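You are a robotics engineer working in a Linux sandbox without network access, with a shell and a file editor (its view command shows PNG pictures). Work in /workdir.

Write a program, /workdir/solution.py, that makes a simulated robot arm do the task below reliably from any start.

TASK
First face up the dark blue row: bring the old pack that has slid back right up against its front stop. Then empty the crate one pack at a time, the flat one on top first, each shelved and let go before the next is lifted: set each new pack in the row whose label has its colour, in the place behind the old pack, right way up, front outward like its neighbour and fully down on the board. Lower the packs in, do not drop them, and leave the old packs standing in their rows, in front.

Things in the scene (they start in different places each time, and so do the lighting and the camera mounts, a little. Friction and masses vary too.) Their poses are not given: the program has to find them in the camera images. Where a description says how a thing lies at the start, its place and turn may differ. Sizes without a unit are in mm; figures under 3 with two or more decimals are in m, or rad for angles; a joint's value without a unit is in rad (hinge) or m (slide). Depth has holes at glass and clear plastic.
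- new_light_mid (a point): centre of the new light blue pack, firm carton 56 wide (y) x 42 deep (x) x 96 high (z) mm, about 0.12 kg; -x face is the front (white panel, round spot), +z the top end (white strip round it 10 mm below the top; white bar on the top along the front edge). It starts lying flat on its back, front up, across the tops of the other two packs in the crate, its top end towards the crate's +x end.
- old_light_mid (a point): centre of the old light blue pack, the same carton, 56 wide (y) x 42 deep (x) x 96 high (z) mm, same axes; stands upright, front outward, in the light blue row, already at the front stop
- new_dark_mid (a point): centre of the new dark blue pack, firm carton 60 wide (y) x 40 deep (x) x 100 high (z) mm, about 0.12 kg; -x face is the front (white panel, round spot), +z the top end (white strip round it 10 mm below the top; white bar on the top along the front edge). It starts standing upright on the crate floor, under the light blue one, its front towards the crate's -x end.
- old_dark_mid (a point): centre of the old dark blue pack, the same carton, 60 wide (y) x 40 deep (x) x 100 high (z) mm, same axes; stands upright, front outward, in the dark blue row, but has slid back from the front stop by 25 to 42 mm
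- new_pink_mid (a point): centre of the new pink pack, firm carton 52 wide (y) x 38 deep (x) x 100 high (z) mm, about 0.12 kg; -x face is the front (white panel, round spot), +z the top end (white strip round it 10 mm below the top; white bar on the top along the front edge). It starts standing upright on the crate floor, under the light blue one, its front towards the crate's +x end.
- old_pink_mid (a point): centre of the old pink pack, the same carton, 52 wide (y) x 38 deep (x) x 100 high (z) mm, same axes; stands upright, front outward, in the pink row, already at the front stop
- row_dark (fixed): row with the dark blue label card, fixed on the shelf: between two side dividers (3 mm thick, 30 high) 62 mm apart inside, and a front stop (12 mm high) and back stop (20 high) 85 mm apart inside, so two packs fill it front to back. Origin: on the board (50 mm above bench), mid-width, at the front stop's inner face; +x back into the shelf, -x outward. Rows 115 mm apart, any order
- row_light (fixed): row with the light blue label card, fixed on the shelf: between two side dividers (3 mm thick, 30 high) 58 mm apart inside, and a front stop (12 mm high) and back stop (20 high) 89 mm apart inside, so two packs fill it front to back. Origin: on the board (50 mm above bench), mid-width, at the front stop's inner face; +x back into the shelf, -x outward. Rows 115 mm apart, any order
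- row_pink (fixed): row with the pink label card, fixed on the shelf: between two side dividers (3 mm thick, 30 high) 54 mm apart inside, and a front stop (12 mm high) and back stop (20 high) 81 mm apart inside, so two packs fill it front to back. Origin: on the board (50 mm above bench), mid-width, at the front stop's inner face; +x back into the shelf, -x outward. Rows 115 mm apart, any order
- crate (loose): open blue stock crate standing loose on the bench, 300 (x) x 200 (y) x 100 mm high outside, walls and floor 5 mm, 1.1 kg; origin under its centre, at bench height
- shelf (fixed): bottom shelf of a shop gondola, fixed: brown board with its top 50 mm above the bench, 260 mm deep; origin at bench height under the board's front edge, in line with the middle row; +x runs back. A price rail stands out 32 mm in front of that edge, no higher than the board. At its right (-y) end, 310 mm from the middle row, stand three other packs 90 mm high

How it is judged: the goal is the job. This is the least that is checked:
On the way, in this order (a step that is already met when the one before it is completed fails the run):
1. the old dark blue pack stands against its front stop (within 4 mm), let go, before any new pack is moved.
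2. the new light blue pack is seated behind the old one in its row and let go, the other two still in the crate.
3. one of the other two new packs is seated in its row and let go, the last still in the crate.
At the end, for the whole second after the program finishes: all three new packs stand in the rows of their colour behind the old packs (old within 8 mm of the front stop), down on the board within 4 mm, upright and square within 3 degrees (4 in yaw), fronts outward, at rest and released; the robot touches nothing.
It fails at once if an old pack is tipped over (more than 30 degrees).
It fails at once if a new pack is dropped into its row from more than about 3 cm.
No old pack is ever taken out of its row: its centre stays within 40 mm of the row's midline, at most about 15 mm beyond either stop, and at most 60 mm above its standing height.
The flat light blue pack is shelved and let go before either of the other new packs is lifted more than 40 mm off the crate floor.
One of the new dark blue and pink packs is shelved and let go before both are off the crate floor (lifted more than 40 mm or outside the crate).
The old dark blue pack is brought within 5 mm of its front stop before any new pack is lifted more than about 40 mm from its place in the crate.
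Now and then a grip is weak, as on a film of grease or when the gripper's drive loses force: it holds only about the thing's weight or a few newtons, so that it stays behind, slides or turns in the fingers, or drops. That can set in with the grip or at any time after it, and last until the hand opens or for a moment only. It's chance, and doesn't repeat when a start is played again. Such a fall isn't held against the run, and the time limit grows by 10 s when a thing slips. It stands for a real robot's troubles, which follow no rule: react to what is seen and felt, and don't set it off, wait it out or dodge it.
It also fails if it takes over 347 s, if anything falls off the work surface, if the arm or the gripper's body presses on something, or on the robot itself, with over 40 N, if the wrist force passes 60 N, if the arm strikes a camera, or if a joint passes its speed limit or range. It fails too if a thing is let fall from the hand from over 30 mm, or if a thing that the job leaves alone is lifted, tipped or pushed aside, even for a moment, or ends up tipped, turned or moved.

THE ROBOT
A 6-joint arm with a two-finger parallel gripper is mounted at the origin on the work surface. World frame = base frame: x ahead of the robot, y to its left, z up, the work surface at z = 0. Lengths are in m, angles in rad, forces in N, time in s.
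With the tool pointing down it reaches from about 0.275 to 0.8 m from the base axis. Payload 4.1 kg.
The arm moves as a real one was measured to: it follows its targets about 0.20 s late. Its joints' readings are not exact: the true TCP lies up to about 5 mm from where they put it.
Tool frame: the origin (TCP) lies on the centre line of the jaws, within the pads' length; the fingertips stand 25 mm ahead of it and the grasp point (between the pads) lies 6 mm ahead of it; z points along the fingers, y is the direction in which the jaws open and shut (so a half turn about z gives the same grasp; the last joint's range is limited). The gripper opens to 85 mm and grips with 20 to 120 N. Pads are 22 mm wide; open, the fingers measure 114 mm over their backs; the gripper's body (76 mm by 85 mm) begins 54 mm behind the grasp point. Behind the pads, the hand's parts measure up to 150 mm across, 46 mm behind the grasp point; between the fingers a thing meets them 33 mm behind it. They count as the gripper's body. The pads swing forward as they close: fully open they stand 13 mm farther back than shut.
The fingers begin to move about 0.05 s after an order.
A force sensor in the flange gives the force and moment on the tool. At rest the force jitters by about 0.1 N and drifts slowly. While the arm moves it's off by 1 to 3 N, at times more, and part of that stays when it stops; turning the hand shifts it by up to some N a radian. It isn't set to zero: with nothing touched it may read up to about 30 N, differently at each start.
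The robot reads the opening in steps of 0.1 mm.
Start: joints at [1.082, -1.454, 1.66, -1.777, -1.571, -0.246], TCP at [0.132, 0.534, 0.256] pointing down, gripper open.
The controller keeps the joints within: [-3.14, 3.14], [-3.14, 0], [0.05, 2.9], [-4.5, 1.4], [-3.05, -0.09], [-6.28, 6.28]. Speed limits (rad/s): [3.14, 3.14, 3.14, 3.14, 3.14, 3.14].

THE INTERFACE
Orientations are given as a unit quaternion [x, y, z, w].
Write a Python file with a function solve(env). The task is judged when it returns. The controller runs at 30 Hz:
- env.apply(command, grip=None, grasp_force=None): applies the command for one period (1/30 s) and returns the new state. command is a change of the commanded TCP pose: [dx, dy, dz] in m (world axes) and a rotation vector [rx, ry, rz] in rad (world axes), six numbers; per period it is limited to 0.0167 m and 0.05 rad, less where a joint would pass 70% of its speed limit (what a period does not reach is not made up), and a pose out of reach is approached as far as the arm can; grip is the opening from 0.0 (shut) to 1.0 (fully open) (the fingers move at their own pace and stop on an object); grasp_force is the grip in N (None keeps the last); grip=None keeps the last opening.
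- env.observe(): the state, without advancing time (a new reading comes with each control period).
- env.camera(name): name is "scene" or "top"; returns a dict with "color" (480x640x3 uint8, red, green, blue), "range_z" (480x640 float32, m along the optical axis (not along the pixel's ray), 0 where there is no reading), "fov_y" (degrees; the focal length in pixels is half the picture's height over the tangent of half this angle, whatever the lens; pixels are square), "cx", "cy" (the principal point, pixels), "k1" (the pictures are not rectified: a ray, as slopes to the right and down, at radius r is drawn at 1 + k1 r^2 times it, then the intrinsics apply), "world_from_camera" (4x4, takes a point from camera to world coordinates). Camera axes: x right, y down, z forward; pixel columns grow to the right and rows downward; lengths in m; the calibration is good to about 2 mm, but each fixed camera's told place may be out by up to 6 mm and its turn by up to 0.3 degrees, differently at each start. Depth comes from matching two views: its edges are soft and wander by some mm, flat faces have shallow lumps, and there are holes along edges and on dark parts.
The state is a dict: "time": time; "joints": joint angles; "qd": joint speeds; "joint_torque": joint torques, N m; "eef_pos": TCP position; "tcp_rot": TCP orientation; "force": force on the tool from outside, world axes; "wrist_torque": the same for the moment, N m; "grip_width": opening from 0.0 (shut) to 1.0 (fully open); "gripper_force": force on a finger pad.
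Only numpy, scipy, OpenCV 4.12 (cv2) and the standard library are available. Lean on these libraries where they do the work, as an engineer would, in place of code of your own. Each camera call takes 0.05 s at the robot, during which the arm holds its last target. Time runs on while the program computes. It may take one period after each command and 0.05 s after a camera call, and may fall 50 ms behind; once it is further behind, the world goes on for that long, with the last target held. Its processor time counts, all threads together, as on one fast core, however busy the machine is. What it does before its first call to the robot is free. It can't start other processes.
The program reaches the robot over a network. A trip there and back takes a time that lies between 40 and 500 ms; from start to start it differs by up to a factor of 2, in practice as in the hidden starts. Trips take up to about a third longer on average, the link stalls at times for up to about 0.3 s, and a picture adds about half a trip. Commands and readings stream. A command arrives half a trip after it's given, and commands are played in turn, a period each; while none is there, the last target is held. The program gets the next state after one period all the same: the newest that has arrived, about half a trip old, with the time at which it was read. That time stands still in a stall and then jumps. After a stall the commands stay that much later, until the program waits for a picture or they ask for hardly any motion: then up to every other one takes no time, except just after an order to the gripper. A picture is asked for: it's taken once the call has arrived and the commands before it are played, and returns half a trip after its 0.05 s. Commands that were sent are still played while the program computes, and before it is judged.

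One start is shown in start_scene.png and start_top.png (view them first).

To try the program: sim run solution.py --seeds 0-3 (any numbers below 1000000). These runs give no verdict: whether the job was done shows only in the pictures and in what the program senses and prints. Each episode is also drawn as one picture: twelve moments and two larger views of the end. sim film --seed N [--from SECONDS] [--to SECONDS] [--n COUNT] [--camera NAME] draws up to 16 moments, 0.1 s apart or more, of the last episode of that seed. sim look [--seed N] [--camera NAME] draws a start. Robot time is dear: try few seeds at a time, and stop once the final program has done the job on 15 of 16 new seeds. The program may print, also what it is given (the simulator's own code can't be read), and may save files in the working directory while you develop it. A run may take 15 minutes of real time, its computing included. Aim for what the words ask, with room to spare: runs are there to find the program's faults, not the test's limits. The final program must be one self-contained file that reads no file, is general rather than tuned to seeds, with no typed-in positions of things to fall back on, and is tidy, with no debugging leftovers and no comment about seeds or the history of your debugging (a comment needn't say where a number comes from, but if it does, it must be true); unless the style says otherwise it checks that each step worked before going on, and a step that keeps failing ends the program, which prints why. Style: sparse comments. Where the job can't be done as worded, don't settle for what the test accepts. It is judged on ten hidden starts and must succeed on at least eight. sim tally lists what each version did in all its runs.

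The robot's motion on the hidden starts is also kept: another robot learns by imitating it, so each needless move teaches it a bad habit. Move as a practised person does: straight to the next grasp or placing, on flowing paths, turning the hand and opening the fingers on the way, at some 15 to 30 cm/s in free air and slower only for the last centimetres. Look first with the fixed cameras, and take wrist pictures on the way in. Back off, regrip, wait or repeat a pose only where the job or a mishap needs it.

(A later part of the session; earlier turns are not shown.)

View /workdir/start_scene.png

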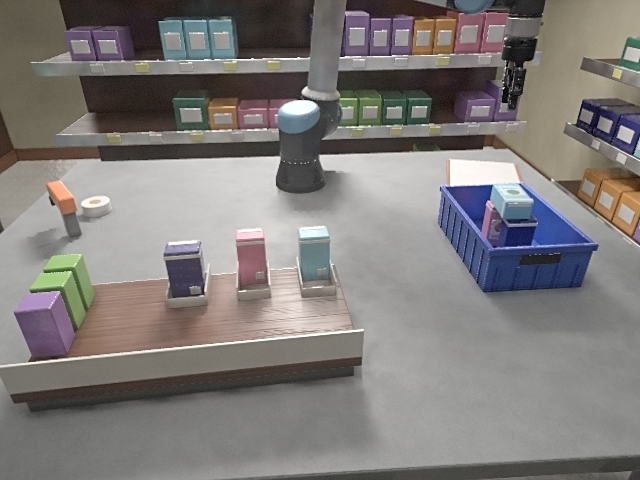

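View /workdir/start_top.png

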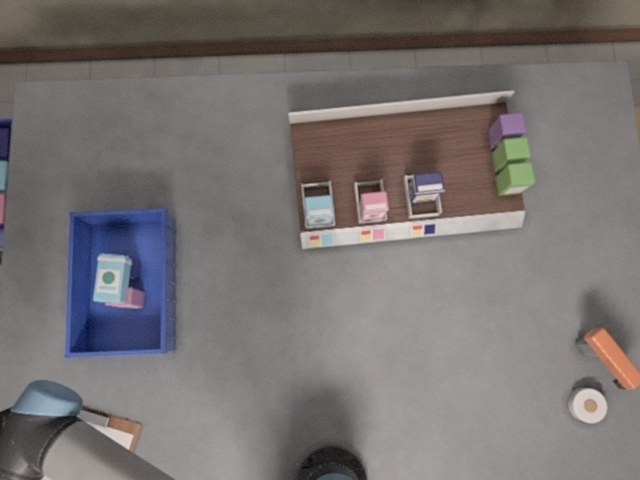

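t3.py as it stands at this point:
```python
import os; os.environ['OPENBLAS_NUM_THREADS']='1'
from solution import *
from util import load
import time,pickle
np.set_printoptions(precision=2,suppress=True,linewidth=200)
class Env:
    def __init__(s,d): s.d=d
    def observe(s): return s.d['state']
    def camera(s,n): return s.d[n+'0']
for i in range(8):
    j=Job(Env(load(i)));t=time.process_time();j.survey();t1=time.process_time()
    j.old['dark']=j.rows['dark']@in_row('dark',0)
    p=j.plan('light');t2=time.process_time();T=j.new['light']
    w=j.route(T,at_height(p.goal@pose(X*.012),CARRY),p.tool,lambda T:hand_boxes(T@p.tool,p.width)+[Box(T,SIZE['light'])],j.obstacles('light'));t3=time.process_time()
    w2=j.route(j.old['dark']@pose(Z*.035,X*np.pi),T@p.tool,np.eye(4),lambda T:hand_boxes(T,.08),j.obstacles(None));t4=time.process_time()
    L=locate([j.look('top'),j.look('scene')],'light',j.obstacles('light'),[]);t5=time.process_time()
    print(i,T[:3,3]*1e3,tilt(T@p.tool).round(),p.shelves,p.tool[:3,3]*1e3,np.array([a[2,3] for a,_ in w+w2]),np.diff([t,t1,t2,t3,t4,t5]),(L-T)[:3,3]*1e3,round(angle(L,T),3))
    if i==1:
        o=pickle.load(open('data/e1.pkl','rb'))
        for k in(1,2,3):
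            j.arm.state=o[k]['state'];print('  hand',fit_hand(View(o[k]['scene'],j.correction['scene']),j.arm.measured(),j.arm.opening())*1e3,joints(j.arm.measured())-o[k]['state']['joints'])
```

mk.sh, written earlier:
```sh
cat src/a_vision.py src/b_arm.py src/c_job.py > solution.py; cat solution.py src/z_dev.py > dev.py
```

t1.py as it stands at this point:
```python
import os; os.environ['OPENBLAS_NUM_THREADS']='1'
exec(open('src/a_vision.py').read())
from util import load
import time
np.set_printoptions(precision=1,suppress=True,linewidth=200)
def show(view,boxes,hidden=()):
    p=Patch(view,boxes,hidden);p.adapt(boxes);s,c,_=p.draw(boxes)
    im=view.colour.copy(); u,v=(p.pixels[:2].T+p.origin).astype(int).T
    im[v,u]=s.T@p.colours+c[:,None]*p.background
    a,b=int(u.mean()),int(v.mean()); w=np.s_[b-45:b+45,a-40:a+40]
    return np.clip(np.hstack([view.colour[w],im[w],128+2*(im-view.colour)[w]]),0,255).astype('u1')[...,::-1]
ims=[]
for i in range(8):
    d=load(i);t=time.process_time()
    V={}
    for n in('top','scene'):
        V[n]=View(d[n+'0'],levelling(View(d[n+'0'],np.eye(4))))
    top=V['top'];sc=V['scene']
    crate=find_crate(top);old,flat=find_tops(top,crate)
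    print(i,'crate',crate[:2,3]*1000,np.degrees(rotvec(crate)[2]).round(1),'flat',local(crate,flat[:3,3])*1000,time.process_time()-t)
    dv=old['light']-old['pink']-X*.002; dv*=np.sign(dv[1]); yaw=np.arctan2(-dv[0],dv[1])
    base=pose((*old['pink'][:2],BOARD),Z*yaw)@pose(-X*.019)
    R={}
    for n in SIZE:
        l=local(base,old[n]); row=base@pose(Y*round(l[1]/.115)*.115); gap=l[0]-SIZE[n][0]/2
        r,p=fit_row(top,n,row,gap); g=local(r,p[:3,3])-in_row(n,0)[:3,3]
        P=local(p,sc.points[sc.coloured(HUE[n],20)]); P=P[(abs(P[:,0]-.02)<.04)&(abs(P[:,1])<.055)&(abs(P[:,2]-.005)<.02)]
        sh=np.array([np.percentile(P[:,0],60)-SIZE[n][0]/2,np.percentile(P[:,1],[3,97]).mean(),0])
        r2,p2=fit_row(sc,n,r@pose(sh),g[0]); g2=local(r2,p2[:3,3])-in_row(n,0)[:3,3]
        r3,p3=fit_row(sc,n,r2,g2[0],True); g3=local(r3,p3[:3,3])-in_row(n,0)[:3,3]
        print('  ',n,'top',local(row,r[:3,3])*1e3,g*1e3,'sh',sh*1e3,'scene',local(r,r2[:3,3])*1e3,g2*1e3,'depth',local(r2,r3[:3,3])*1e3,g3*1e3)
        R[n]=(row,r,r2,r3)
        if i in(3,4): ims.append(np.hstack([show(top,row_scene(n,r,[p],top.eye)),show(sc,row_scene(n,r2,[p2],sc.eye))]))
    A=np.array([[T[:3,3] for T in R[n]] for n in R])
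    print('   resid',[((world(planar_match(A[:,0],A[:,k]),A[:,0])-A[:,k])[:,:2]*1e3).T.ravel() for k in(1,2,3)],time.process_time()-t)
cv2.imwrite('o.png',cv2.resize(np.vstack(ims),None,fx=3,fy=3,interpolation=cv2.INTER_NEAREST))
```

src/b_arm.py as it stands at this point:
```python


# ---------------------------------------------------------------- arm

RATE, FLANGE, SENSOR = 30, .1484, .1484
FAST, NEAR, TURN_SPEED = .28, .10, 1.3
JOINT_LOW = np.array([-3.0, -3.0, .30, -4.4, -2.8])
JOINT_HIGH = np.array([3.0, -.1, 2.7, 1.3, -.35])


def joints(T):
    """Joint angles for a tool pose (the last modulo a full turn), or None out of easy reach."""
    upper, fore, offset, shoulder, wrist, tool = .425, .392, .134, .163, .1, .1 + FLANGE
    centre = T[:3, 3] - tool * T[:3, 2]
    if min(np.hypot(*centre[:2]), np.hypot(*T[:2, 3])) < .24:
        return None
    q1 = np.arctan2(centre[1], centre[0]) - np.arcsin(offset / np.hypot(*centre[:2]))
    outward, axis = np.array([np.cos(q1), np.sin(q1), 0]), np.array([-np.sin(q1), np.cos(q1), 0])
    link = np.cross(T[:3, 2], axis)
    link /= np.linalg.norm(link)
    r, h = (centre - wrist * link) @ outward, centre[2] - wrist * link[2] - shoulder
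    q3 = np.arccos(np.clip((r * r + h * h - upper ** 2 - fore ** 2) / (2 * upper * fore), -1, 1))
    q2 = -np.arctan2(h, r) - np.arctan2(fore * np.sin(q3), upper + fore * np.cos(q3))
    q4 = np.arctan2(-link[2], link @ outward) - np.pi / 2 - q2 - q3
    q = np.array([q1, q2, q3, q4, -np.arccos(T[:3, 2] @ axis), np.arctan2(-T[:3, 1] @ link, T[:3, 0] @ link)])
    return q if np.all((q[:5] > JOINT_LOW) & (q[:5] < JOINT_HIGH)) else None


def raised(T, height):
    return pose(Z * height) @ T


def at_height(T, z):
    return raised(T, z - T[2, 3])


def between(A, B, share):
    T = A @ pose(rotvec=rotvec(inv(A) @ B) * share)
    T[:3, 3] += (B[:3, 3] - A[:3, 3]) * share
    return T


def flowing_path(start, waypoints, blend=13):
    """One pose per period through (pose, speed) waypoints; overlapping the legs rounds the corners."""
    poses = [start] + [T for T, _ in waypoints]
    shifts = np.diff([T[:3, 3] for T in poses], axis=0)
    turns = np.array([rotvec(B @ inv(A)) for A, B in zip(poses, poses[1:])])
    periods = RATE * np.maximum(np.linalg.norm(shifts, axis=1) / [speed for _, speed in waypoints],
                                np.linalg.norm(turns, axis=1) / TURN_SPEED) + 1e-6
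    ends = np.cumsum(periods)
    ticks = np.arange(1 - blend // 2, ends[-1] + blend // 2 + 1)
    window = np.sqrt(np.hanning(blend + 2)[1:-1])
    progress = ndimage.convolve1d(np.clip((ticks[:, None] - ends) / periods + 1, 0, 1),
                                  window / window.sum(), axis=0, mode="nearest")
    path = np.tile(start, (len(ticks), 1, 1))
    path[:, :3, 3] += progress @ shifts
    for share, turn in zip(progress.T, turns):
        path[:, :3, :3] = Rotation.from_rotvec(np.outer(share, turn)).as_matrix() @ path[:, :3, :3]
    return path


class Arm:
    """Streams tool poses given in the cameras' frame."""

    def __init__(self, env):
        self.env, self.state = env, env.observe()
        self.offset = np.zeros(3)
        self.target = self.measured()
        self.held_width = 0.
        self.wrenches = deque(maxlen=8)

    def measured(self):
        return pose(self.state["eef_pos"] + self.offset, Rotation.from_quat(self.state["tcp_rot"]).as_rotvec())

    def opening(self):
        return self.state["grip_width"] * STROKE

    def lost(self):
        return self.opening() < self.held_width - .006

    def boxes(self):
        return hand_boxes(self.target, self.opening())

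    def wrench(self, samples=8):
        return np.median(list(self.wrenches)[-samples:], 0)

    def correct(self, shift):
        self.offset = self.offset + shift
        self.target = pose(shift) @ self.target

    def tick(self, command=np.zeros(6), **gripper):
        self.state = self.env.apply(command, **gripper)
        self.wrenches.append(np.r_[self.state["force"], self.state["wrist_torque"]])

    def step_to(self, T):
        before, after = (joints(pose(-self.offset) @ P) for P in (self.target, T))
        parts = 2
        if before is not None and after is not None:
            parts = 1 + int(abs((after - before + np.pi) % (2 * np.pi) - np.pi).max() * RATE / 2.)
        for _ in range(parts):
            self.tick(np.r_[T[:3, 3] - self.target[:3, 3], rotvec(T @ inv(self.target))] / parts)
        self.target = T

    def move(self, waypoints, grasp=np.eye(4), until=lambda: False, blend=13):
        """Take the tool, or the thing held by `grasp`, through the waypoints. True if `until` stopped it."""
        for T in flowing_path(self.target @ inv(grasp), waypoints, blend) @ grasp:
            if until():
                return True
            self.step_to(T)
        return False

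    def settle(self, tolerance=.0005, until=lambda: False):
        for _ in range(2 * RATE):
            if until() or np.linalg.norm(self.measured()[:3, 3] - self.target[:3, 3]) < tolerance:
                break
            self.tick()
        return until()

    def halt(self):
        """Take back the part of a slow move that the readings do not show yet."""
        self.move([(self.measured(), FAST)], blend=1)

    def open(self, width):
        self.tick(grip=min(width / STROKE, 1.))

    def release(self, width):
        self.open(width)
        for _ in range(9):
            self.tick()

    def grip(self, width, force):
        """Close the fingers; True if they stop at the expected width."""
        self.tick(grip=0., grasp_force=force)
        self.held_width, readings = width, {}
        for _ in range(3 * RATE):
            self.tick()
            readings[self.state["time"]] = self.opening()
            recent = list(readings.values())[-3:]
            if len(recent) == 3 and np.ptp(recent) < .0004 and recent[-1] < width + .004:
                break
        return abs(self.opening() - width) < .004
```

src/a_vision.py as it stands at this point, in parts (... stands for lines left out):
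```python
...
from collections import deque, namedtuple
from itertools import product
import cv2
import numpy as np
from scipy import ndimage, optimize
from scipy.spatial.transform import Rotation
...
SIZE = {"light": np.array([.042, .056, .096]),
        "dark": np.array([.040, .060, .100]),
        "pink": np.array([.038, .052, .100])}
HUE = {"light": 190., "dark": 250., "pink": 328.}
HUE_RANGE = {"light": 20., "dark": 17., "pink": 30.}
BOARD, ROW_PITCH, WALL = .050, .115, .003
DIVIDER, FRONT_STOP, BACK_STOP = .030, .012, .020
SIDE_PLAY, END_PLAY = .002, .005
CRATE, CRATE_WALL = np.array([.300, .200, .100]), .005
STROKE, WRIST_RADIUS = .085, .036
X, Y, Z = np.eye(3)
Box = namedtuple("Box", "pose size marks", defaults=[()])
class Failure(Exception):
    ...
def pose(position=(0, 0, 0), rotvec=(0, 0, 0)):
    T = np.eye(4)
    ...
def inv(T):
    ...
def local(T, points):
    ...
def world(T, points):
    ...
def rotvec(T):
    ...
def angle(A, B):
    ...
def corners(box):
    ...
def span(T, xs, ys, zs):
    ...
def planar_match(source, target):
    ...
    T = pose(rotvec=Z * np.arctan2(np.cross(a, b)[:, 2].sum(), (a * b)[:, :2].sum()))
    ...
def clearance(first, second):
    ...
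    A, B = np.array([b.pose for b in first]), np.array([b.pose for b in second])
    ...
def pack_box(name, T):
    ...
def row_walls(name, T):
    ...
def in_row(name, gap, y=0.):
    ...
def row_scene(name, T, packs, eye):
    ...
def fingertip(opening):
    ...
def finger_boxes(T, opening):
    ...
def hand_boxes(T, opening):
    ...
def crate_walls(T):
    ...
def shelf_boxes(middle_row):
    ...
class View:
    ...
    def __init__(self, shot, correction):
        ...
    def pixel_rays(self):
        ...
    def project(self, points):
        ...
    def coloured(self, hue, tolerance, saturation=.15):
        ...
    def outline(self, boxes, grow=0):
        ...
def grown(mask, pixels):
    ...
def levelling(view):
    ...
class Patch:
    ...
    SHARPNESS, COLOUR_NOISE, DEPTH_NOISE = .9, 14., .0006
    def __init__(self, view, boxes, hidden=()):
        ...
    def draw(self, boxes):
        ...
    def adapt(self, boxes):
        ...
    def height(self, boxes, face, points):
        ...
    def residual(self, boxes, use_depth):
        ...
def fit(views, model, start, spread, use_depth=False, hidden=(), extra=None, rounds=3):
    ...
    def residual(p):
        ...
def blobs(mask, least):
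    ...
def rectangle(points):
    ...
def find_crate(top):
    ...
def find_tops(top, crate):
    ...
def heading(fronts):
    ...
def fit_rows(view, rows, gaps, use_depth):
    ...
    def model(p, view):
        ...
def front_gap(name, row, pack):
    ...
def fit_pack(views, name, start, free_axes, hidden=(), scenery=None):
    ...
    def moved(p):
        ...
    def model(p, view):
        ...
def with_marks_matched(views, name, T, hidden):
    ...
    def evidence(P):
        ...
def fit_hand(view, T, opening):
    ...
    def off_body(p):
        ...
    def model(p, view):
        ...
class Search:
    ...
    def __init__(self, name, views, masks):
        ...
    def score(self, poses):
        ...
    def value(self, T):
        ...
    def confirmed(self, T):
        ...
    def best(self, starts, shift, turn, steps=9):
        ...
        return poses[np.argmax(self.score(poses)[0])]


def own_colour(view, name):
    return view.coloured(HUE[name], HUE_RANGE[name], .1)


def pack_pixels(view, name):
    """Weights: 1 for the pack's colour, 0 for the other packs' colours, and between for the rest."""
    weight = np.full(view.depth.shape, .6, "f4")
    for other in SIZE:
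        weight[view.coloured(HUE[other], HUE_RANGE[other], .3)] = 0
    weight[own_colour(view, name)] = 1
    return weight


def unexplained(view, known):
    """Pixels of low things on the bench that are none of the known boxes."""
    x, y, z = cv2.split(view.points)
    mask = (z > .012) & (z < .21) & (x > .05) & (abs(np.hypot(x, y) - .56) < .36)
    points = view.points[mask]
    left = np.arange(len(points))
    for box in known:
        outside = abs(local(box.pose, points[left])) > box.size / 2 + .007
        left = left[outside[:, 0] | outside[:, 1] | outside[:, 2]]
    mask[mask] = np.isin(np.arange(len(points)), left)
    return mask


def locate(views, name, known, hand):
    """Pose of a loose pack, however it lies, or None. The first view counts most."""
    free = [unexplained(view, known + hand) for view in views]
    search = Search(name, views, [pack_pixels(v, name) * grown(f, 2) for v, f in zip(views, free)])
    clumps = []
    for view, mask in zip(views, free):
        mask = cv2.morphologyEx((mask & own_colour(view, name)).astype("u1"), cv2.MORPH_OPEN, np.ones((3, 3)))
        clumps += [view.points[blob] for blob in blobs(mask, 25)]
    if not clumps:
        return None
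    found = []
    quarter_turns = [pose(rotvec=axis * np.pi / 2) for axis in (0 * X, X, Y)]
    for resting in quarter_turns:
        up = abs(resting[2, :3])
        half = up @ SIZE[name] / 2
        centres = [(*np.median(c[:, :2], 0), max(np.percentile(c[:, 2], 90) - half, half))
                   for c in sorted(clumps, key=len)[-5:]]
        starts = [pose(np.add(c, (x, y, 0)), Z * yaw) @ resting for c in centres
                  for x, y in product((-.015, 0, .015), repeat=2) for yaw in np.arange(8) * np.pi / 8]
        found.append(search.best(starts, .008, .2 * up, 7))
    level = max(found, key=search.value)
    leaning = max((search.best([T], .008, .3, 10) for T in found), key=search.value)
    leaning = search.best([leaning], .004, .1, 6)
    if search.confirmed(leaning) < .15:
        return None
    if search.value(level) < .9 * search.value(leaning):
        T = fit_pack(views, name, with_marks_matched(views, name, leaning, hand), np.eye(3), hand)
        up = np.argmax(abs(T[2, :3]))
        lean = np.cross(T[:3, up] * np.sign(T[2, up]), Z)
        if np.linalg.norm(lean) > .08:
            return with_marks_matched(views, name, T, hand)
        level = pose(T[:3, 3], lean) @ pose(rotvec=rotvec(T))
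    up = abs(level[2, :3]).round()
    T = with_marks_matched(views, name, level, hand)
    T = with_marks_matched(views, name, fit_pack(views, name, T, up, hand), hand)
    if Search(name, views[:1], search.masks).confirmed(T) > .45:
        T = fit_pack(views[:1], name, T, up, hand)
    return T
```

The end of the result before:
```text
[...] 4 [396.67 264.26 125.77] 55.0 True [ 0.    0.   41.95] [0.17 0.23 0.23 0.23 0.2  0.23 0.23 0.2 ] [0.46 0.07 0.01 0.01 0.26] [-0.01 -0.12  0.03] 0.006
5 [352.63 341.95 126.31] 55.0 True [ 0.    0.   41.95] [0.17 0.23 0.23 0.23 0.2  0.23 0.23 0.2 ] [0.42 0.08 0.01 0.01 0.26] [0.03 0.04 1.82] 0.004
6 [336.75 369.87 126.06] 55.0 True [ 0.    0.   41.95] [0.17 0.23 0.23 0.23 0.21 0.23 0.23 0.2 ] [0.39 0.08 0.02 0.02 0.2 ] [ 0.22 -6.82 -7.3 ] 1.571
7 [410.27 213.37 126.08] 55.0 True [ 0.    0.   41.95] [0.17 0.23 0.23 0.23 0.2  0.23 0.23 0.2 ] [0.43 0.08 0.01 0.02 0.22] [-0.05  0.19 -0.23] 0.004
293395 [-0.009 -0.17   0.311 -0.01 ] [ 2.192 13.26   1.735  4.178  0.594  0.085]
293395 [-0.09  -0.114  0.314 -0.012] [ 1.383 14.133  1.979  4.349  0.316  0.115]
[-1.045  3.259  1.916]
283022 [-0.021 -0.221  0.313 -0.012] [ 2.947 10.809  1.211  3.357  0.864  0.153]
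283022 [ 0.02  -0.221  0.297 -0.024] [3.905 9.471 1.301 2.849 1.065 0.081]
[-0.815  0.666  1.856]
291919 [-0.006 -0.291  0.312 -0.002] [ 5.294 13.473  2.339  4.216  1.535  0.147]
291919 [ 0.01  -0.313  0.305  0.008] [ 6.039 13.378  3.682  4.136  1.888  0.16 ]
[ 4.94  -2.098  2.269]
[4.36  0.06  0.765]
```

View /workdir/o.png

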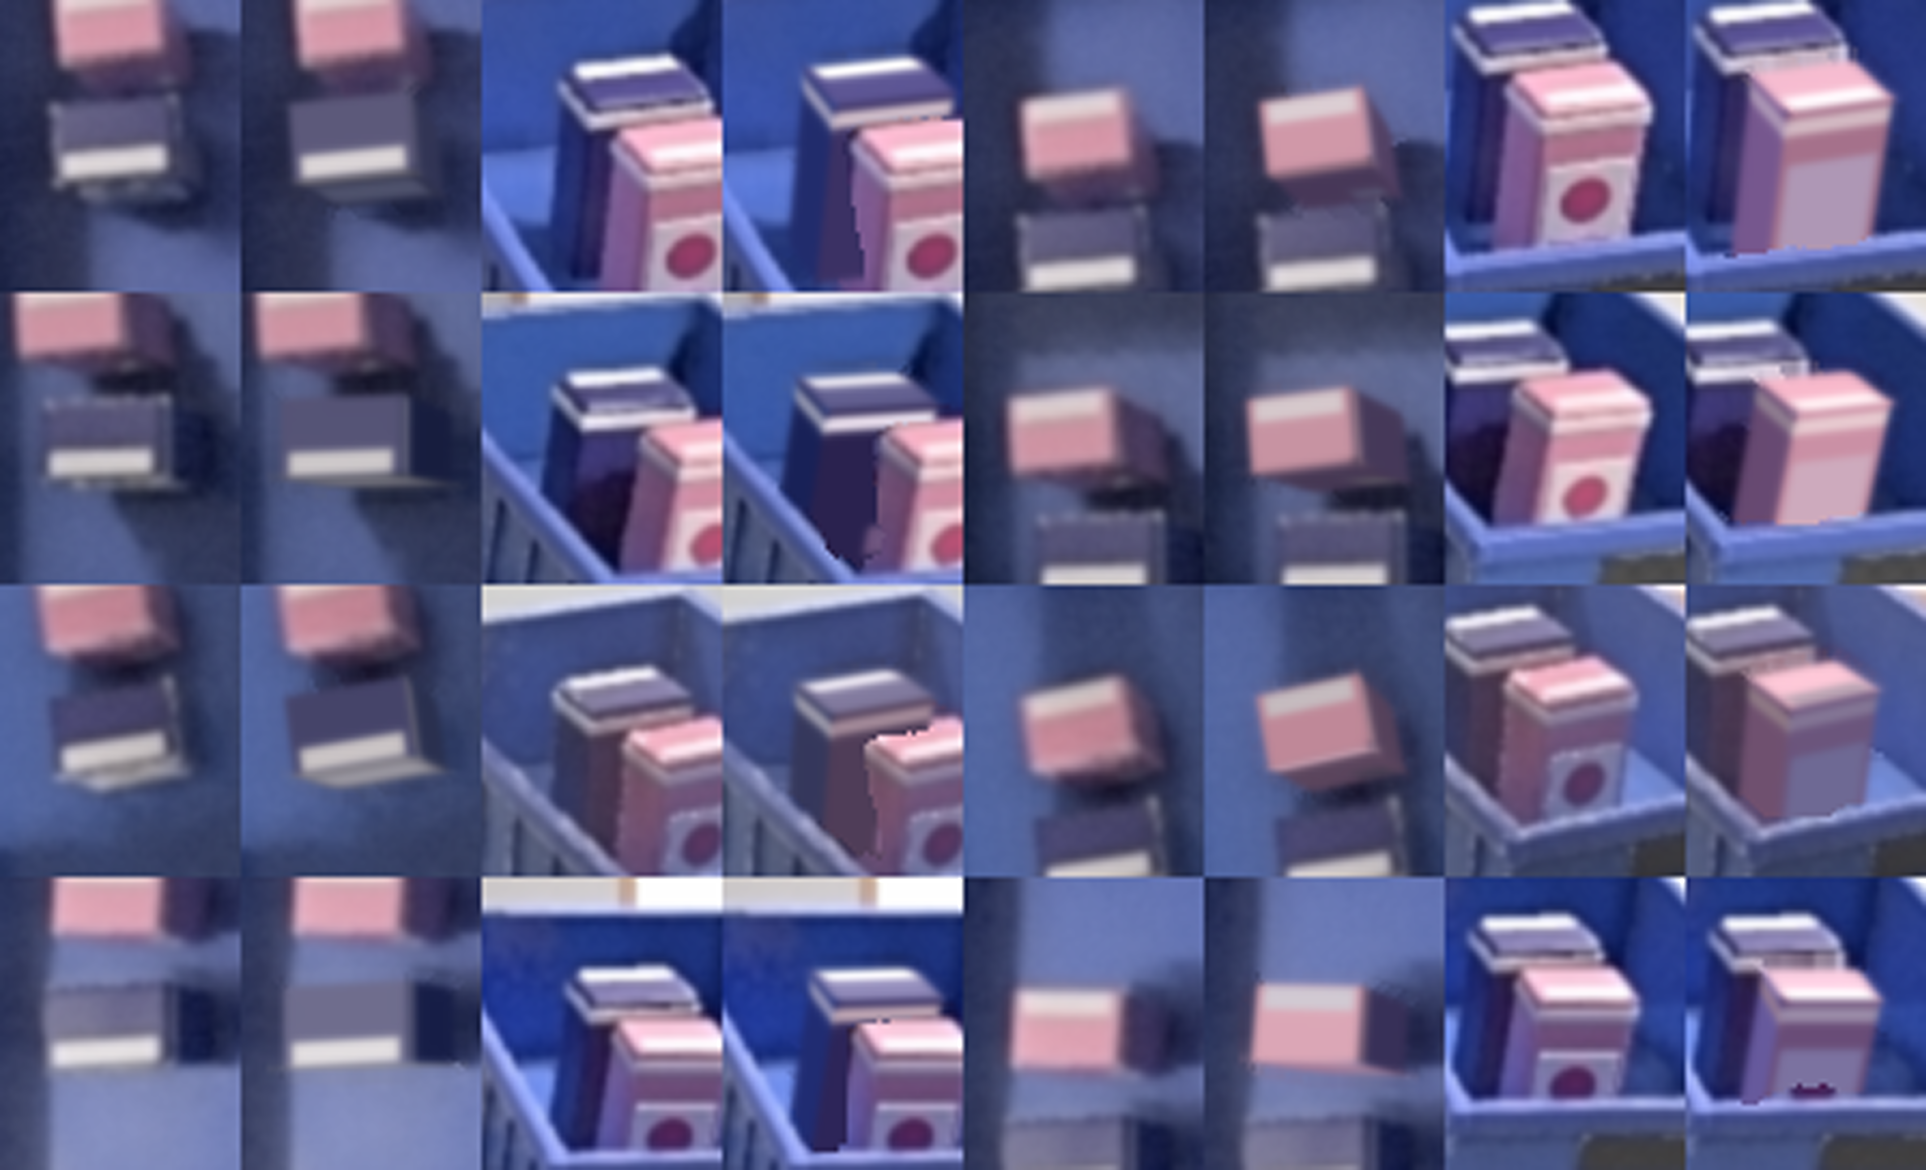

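```bash
cd /workdir; cat > ed.py <<'E'
class F:
    def __init__(s,p): s.p='src/'+p; s.s=open(s.p).read()
    def rep(s,a,b):
        assert a in s.s,a
        s.s=s.s.replace(a,b); s.save()
    def cut(s,a,b,new):
        i=s.s.index(a); j=s.s.index(b,i) if b else len(s.s); s.s=s.s[:i]+new+s.s[j:]; s.save()
    def save(s): open(s.p,'w').write(s.s)
A,B,C,D=F('a_vision.py'),F('b_arm.py'),F('c_job.py'),F('z_dev.py')
E
python3 - <<'E'
from ed import *
B.rep("30, .1484, .1484","30, .1484, .24")
A.cut("def pack_pixels","\n\ndef unexplained",'''def pack_pixels(view, name, free=True):
    """How much each pixel speaks for the pack: its own colour does, white may, other colours do not."""
    white = np.clip((.45 - view.saturation) / .2, 0, 1)
    white[view.coloured(105, 65)] = 1  # the spot on the front
    return np.where(own_colour(view, name), .5 + .5 * free, 1.2 * white * free - .5)
''')
A.rep("pack_pixels(v, name) * grown(f, 2)","pack_pixels(v, name, grown(f, 2))")
E
sh mk.sh; python3 t3.py | grep -v hand | sed 's/.*\] \[\(.*\]\)/\1/'; sim run dev.py --seeds 0-3
```

```text
 0.06 -0.04  0.1 ] 0.004
-0.29  0.96  0.42] 0.0
 0.15 -0.11  0.11] 0.003
 1.43 -7.15 -7.15] 1.571
-0.02 -0.13  0.03] 0.007
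0.03 0.05 1.8 ] 0.004
 0.26 -6.71 -7.29] 1.571
-0.04  0.17 -0.23] 0.003
seed 0: stopped at 48.28 s: the force at the wrist passed 60 N (48.28 s, 1.29 s of it while the program computed)
  peaks (forces smoothed over 0.04 s; joint_speed as a share of its limit): {'wrist_N': 60.81, 'joint_speed': 0.46}
  printed:
    2.1 survey (array([351.8, 289.6]), {'light': (array([480.6, -54.3]), 1.4), 'dark': (array([ 472.1, -167.2]), 33.8), 'pink': (array([ 462.1, -282.4]), 1.8)})
    7.3 correct [ 0.5 -0.7  1.4]
    9.8 grip True -0.6 Fmax[0.9 1.8 2.2] end[0.9 0.3 2.2]
    12.9 see_in_row [0.6 0.4 0.6]mm [0.  0.3 0. ]deg
    13.0 plan light tilt 55 shelves True spare 0.024
    17.3 grip True -0.9 Fmax[1.  1.2 3.4] end[0.4 1.  3.4]
    21.2 see_held [-2.2 -0.9 -0.6]mm [-1.2  1.2 -0. ]deg
    22.1 find ('dark', '[-31.4   1.1  55.6]mm [ 0.   0.  -0.4]deg')
    22.5 find ('pink', '[32.5 10.2 54.4]mm [  -0.    -0.  -179.4]deg')
    26.7 lower True [ 0.2  0.1 -0.3]mm [ 0. -0.  0.]deg Fmax[1.3 1.5 6. ] end[-1.3  1.5  6. ]
    28.1 see_in_row [ 1.2  0.2 -0.1]mm [0.  2.1 0. ]deg
    28.2 plan dark tilt 0 shelves True spare 0.024
    32.4 grip True -0.7 Fmax[ 4.4  2.7 28.9] end[ 1.5 -0.2  2.8]
    37.0 see_held [-2.4  0.8 -0.2]mm [-0.2  1.3 -3. ]deg
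    42.3 lower False [-0.2  1.2 16.2]mm [-0.  0. -0.]deg Fmax[ 4.7  6.7 27.4] end[-2.5 -0.3  0.9]
    44.8 see_held [-0.6 -0.3 -0.3]mm [-0.5 -0.3  0.1]deg
    rec 299472
seed 1: stopped at 58.68 s: the force at the wrist passed 60 N (58.68 s, 3.07 s of it while the program computed)
  peaks (forces smoothed over 0.04 s; joint_speed as a share of its limit): {'wrist_N': 60.87, 'joint_speed': 0.59}
  printed:
    1.5 survey (array([545.7, 372.1]), {'light': (array([ 655.6, -246.6]), 1.9), 'dark': (array([639.6, -18.9]), 28.7), 'pink': (array([ 647.6, -132.7]), 1.8)})
    6.1 correct [5.9 0.4 0.5]
    8.1 grip True -0.6 Fmax[0.9 3.9 2.2] end[0.7 0.6 2.2]
    10.6 see_in_row [ 0.2 -1.4  0.4]mm [-0.   0.6  0. ]deg
    10.7 plan light tilt 40 shelves False spare 0.024
    14.4 grip True -0.9 Fmax[0.6 0.9 1.7] end[0.  0.7 1.7]
    18.1 see_held [-0.7 -0.8  0.1]mm [ 0.9  1.5 -0.7]deg
    19.8 lower True [0.2 0.  0.5]mm [ 0.  -0.1 -0. ]deg Fmax[1.5 0.9 8.3] end[-1.5 -0.5  8.3]
    21.0 find ('light', '[  -6.6 -237.4   47.3]mm [ 0.   0.  76.7]deg')
    21.1 plan light tilt 0 shelves True spare 0.024
    24.4 grip False -14.6 Fmax[1.3 0.9 4.1] end[-0.1  0.3  2.5]
    27.5 find ('pink', '[-34.6   5.4  54.7]mm [ 0.   0.  -2.7]deg')
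    27.7 find ('dark', '[27.3 -8.  54.1]mm [  -0.   -0. -155.]deg')
    27.9 find ('light', '[  -2.7 -232.5   48.2]mm [  0.    0.  165.6]deg')
    28.1 plan light tilt 0 shelves True spare 0.024
    31.2 grip True -0.7 Fmax[ 5.  2. 18.] end[1.  0.1 3.1]
    35.5 see_held [ 3.2  1.  -2.2]mm [-0.2 -0.4 -0.3]deg
    39.6 lower True [ 0.   0.1 -1.1]mm [ 0. -0.  0.]deg Fmax[2.1 2.2 6.2] end[-2.1  2.2  6.2]
    40.8 see_in_row [ 1.9 -0.  -0.9]mm [ 0.  -1.7  0. ]deg
    40.9 plan dark tilt 0 shelves True spare 0.024
    45.3 grip True -0.1 Fmax[1.2 1.1 6.8] end[-0.2 -0.9  5.5]
    49.2 see_held None
    50.7 find ('pink', '[  98.3 -404.9  117.8]mm [ -1.1 -17.7  -5.2]deg')
    50.8 find ('dark', None)
    54.9 find ('pink', '[  98.2 -404.8  117.8]mm [ -0.7 -17.1  -4.8]deg')
    55.1 find ('dark', '[-36.1   8.1  55. ]mm [-0.   0.   1.8]deg')
    55.3 plan dark tilt 0 shelves False spare 0.024
    rec 281966
seed 2: ran (60.82 s, 1.57 s of it while the program computed)
  peaks (forces smoothed over 0.04 s; joint_speed as a share of its limit): {'wrist_N': 37.37, 'joint_speed': 0.48}
  printed:
    1.8 survey (array([506.6, 260.6]), {'light': (array([ 601.5, -248.3]), 1.4), 'dark': (array([ 610.7, -132.5]), 35.8), 'pink': (array([617.8, -17.7]), 1.2)})
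    7.1 correct [-0.6  3.1  2.4]
    9.5 grip True -0.6 Fmax[ 0.5  0.7 12.1] end[-0.3 -0.1 -0.1]
    12.6 see_in_row [-0.6 -0.4  0.1]mm [-0.   0.3 -0. ]deg
    12.7 plan light tilt 55 shelves True spare 0.024
    16.8 grip True -0.8 Fmax[ 3.4  3.  14.9] end[0.1 0.5 6.1]
    21.3 see_held [-4.  -2.5 -1. ]mm [-2.1  0.9 -1.6]deg
    22.5 find ('dark', '[-31.9   6.5  56. ]mm [0.  0.  0.6]deg')
    22.6 find ('pink', '[27.8  7.2 55.1]mm [  -0.   -0. -174.]deg')
    27.6 lower True [ 0.5 -1.7  5.1]mm [-0.1 -0.1  0. ]deg Fmax[ 4.2  8.5 32.6] end[-2.2  1.4 16.4]
    29.0 see_in_row [0.8 0.5 1. ]mm [0.  1.5 0. ]deg
    29.1 plan dark tilt 0 shelves True spare 0.024
    33.8 grip True -0.7 Fmax[0.8 0.8 3.1] end[ 0.4 -0.6  3.1]
    38.0 see_held [-2.4  0.7 -1. ]mm [ 0.  -0.5 -1.5]deg
    41.9 lower True [0.1 0.2 0.1]mm [ 0. -0.  0.]deg Fmax[1.9 1.6 6.2] end[-1.9  1.3  6.2]
    43.2 see_in_row [ 0.1 -0.6 -0.7]mm [ 0.  -0.3  0. ]deg
    43.3 plan pink tilt 0 shelves True spare 0.024
    47.6 grip True -0.6 Fmax[1.2 0.9 1.5] end[ 0.7 -0.2  1.5]
    52.2 see_held [0.5 0.4 0.5]mm [-0.2 -0.4 -1.7]deg
    56.1 lower True [ 0.1  0.  -0. ]mm [-0. -0.  0.]deg Fmax[1.3 1.  7.6] end[-1.1 -0.1  7.6]
    57.4 see_in_row [ 1.7 -0.3 -0.1]mm [ 0.  -0.5 -0. ]deg
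    Done: the dark blue row is faced up and the three new packs are shelved.
    rec 293395
seed 3: ran (80.74 s, 3.31 s of it while the program computed)
  peaks (forces smoothed over 0.04 s; joint_speed as a share of its limit): {'wrist_N': 24.49, 'joint_speed': 0.54}
  printed:
    1.5 survey (array([408.5, 384. ]), {'light': (array([ 553.3, -215.7]), 1.5), 'dark': (array([ 553.8, -331.1]), 37.4), 'pink': (array([ 551.8, -100.3]), 0.6)})
    7.0 correct [ 3.3 -0.6  0.5]
    9.2 grip True -0.6 Fmax[1.2 3.1 1.5] end[0.2 1.4 1.5]
    11.9 see_in_row [2.1 0.1 0.1]mm [-0.   0.5 -0. ]deg
    12.0 plan light tilt 55 shelves True spare 0.024
    17.1 grip True -0.8 Fmax[ 4.9  3.6 12.4] end[-0.2  0.5  3.2]
    21.5 see_held [-1.1 -1.5  4. ]mm [-1.5  0.9 -1.6]deg
    22.4 find ('dark', '[-26.1  -6.   54.6]mm [ 0.   0.  -0.6]deg')
    22.5 find ('pink', '[35.5  6.4 55.1]mm [  -0.    -0.  -175.8]deg')
    26.2 lower True [0.2 0.  0.9]mm [-0. -0.  0.]deg Fmax[2.  2.1 7.2] end[-0.1  2.1  7.2]
    27.4 see_in_row [-0.5  1.2 -0.9]mm [ 0.   0.3 -0. ]deg
    27.5 plan dark tilt 0 shelves True spare 0.024
    32.0 grip True -0.7 Fmax[2.5 1.5 3.7] end[ 0.6 -0.1  2.9]
    33.1 carry LOST
    35.2 find ('pink', '[37.   5.5 56.4]mm [  -0.    -0.  -175.9]deg')
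    35.3 find ('dark', '[-25.   -8.8  56.4]mm [ 0.   0.  -7.5]deg')
    39.0 find ('pink', '[35.4  6.6 54.7]mm [  -0.    -0.  -176.1]deg')
    39.2 find ('dark', '[-25.2  -6.1  55.8]mm [ 4.6 -1.7 -2.8]deg')
    39.3 plan dark tilt 5 shelves True spare 0.024
    42.7 grip True 0.6 Fmax[ 2.   3.6 19. ] end[-1.2 -0.9  8.2]
    43.7 carry LOST
    45.8 find ('pink', '[36.4  5.9 56.1]mm [  -0.    -0.  -175.7]deg')
    46.0 find ('dark', '[-23.5  -4.9  55.7]mm [ 0.   0.  -9.2]deg')
    49.6 find ('pink', '[36.2  6.1 55.5]mm [  -0.   -0. -176.]deg')
    49.8 find ('dark', '[-25.3  -3.6  55.3]mm [ 0.   0.  -1.7]deg')
    50.0 plan dark tilt 0 shelves True spare 0.024
    53.4 grip True -0.8 Fmax[ 5.8  0.9 27.9] end[-0.1  0.9  2.4]
    58.3 see_held [ 1.1 -0.7 -0.6]mm [-1.   0.5  0.9]deg
    62.0 lower True [ 0.1 -0.   0.4]mm [-0. -0.  0.]deg Fmax[1.3 1.8 6. ] end[0.1 1.8 6. ]
    63.1 see_in_row [1.1 0.9 0.4]mm [ 0.   0.9 -0. ]deg
    63.4 plan pink tilt 0 shelves True spare 0.024
    68.4 grip True -0.7 Fmax[0.7 1.2 2.7] end[0.  0.1 2.4]
    72.9 see_held [-1.6  0.2 -0.4]mm [ 0.5  0.  -0.8]deg
    76.5 lower True [ 0.1  0.  -0. ]mm [-0. -0.  0.]deg Fmax[2.4 1.2 9.6] end[-2.4  1.1  9.6]
    77.7 see_in_row [2.  0.6 0.1]mm [-0.   0.9 -0. ]deg
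    Done: the dark blue row is faced up and the three new packs are shelved.
    rec 306425
seed 0 drawn, picture: /workdir/pics/film_19_0.png
seed 1 drawn, picture: /workdir/pics/film_19_1.png
seed 2 drawn, picture: /workdir/pics/film_19_2.png
seed 3 drawn, picture: /workdir/pics/film_19_3.png
4 run
```

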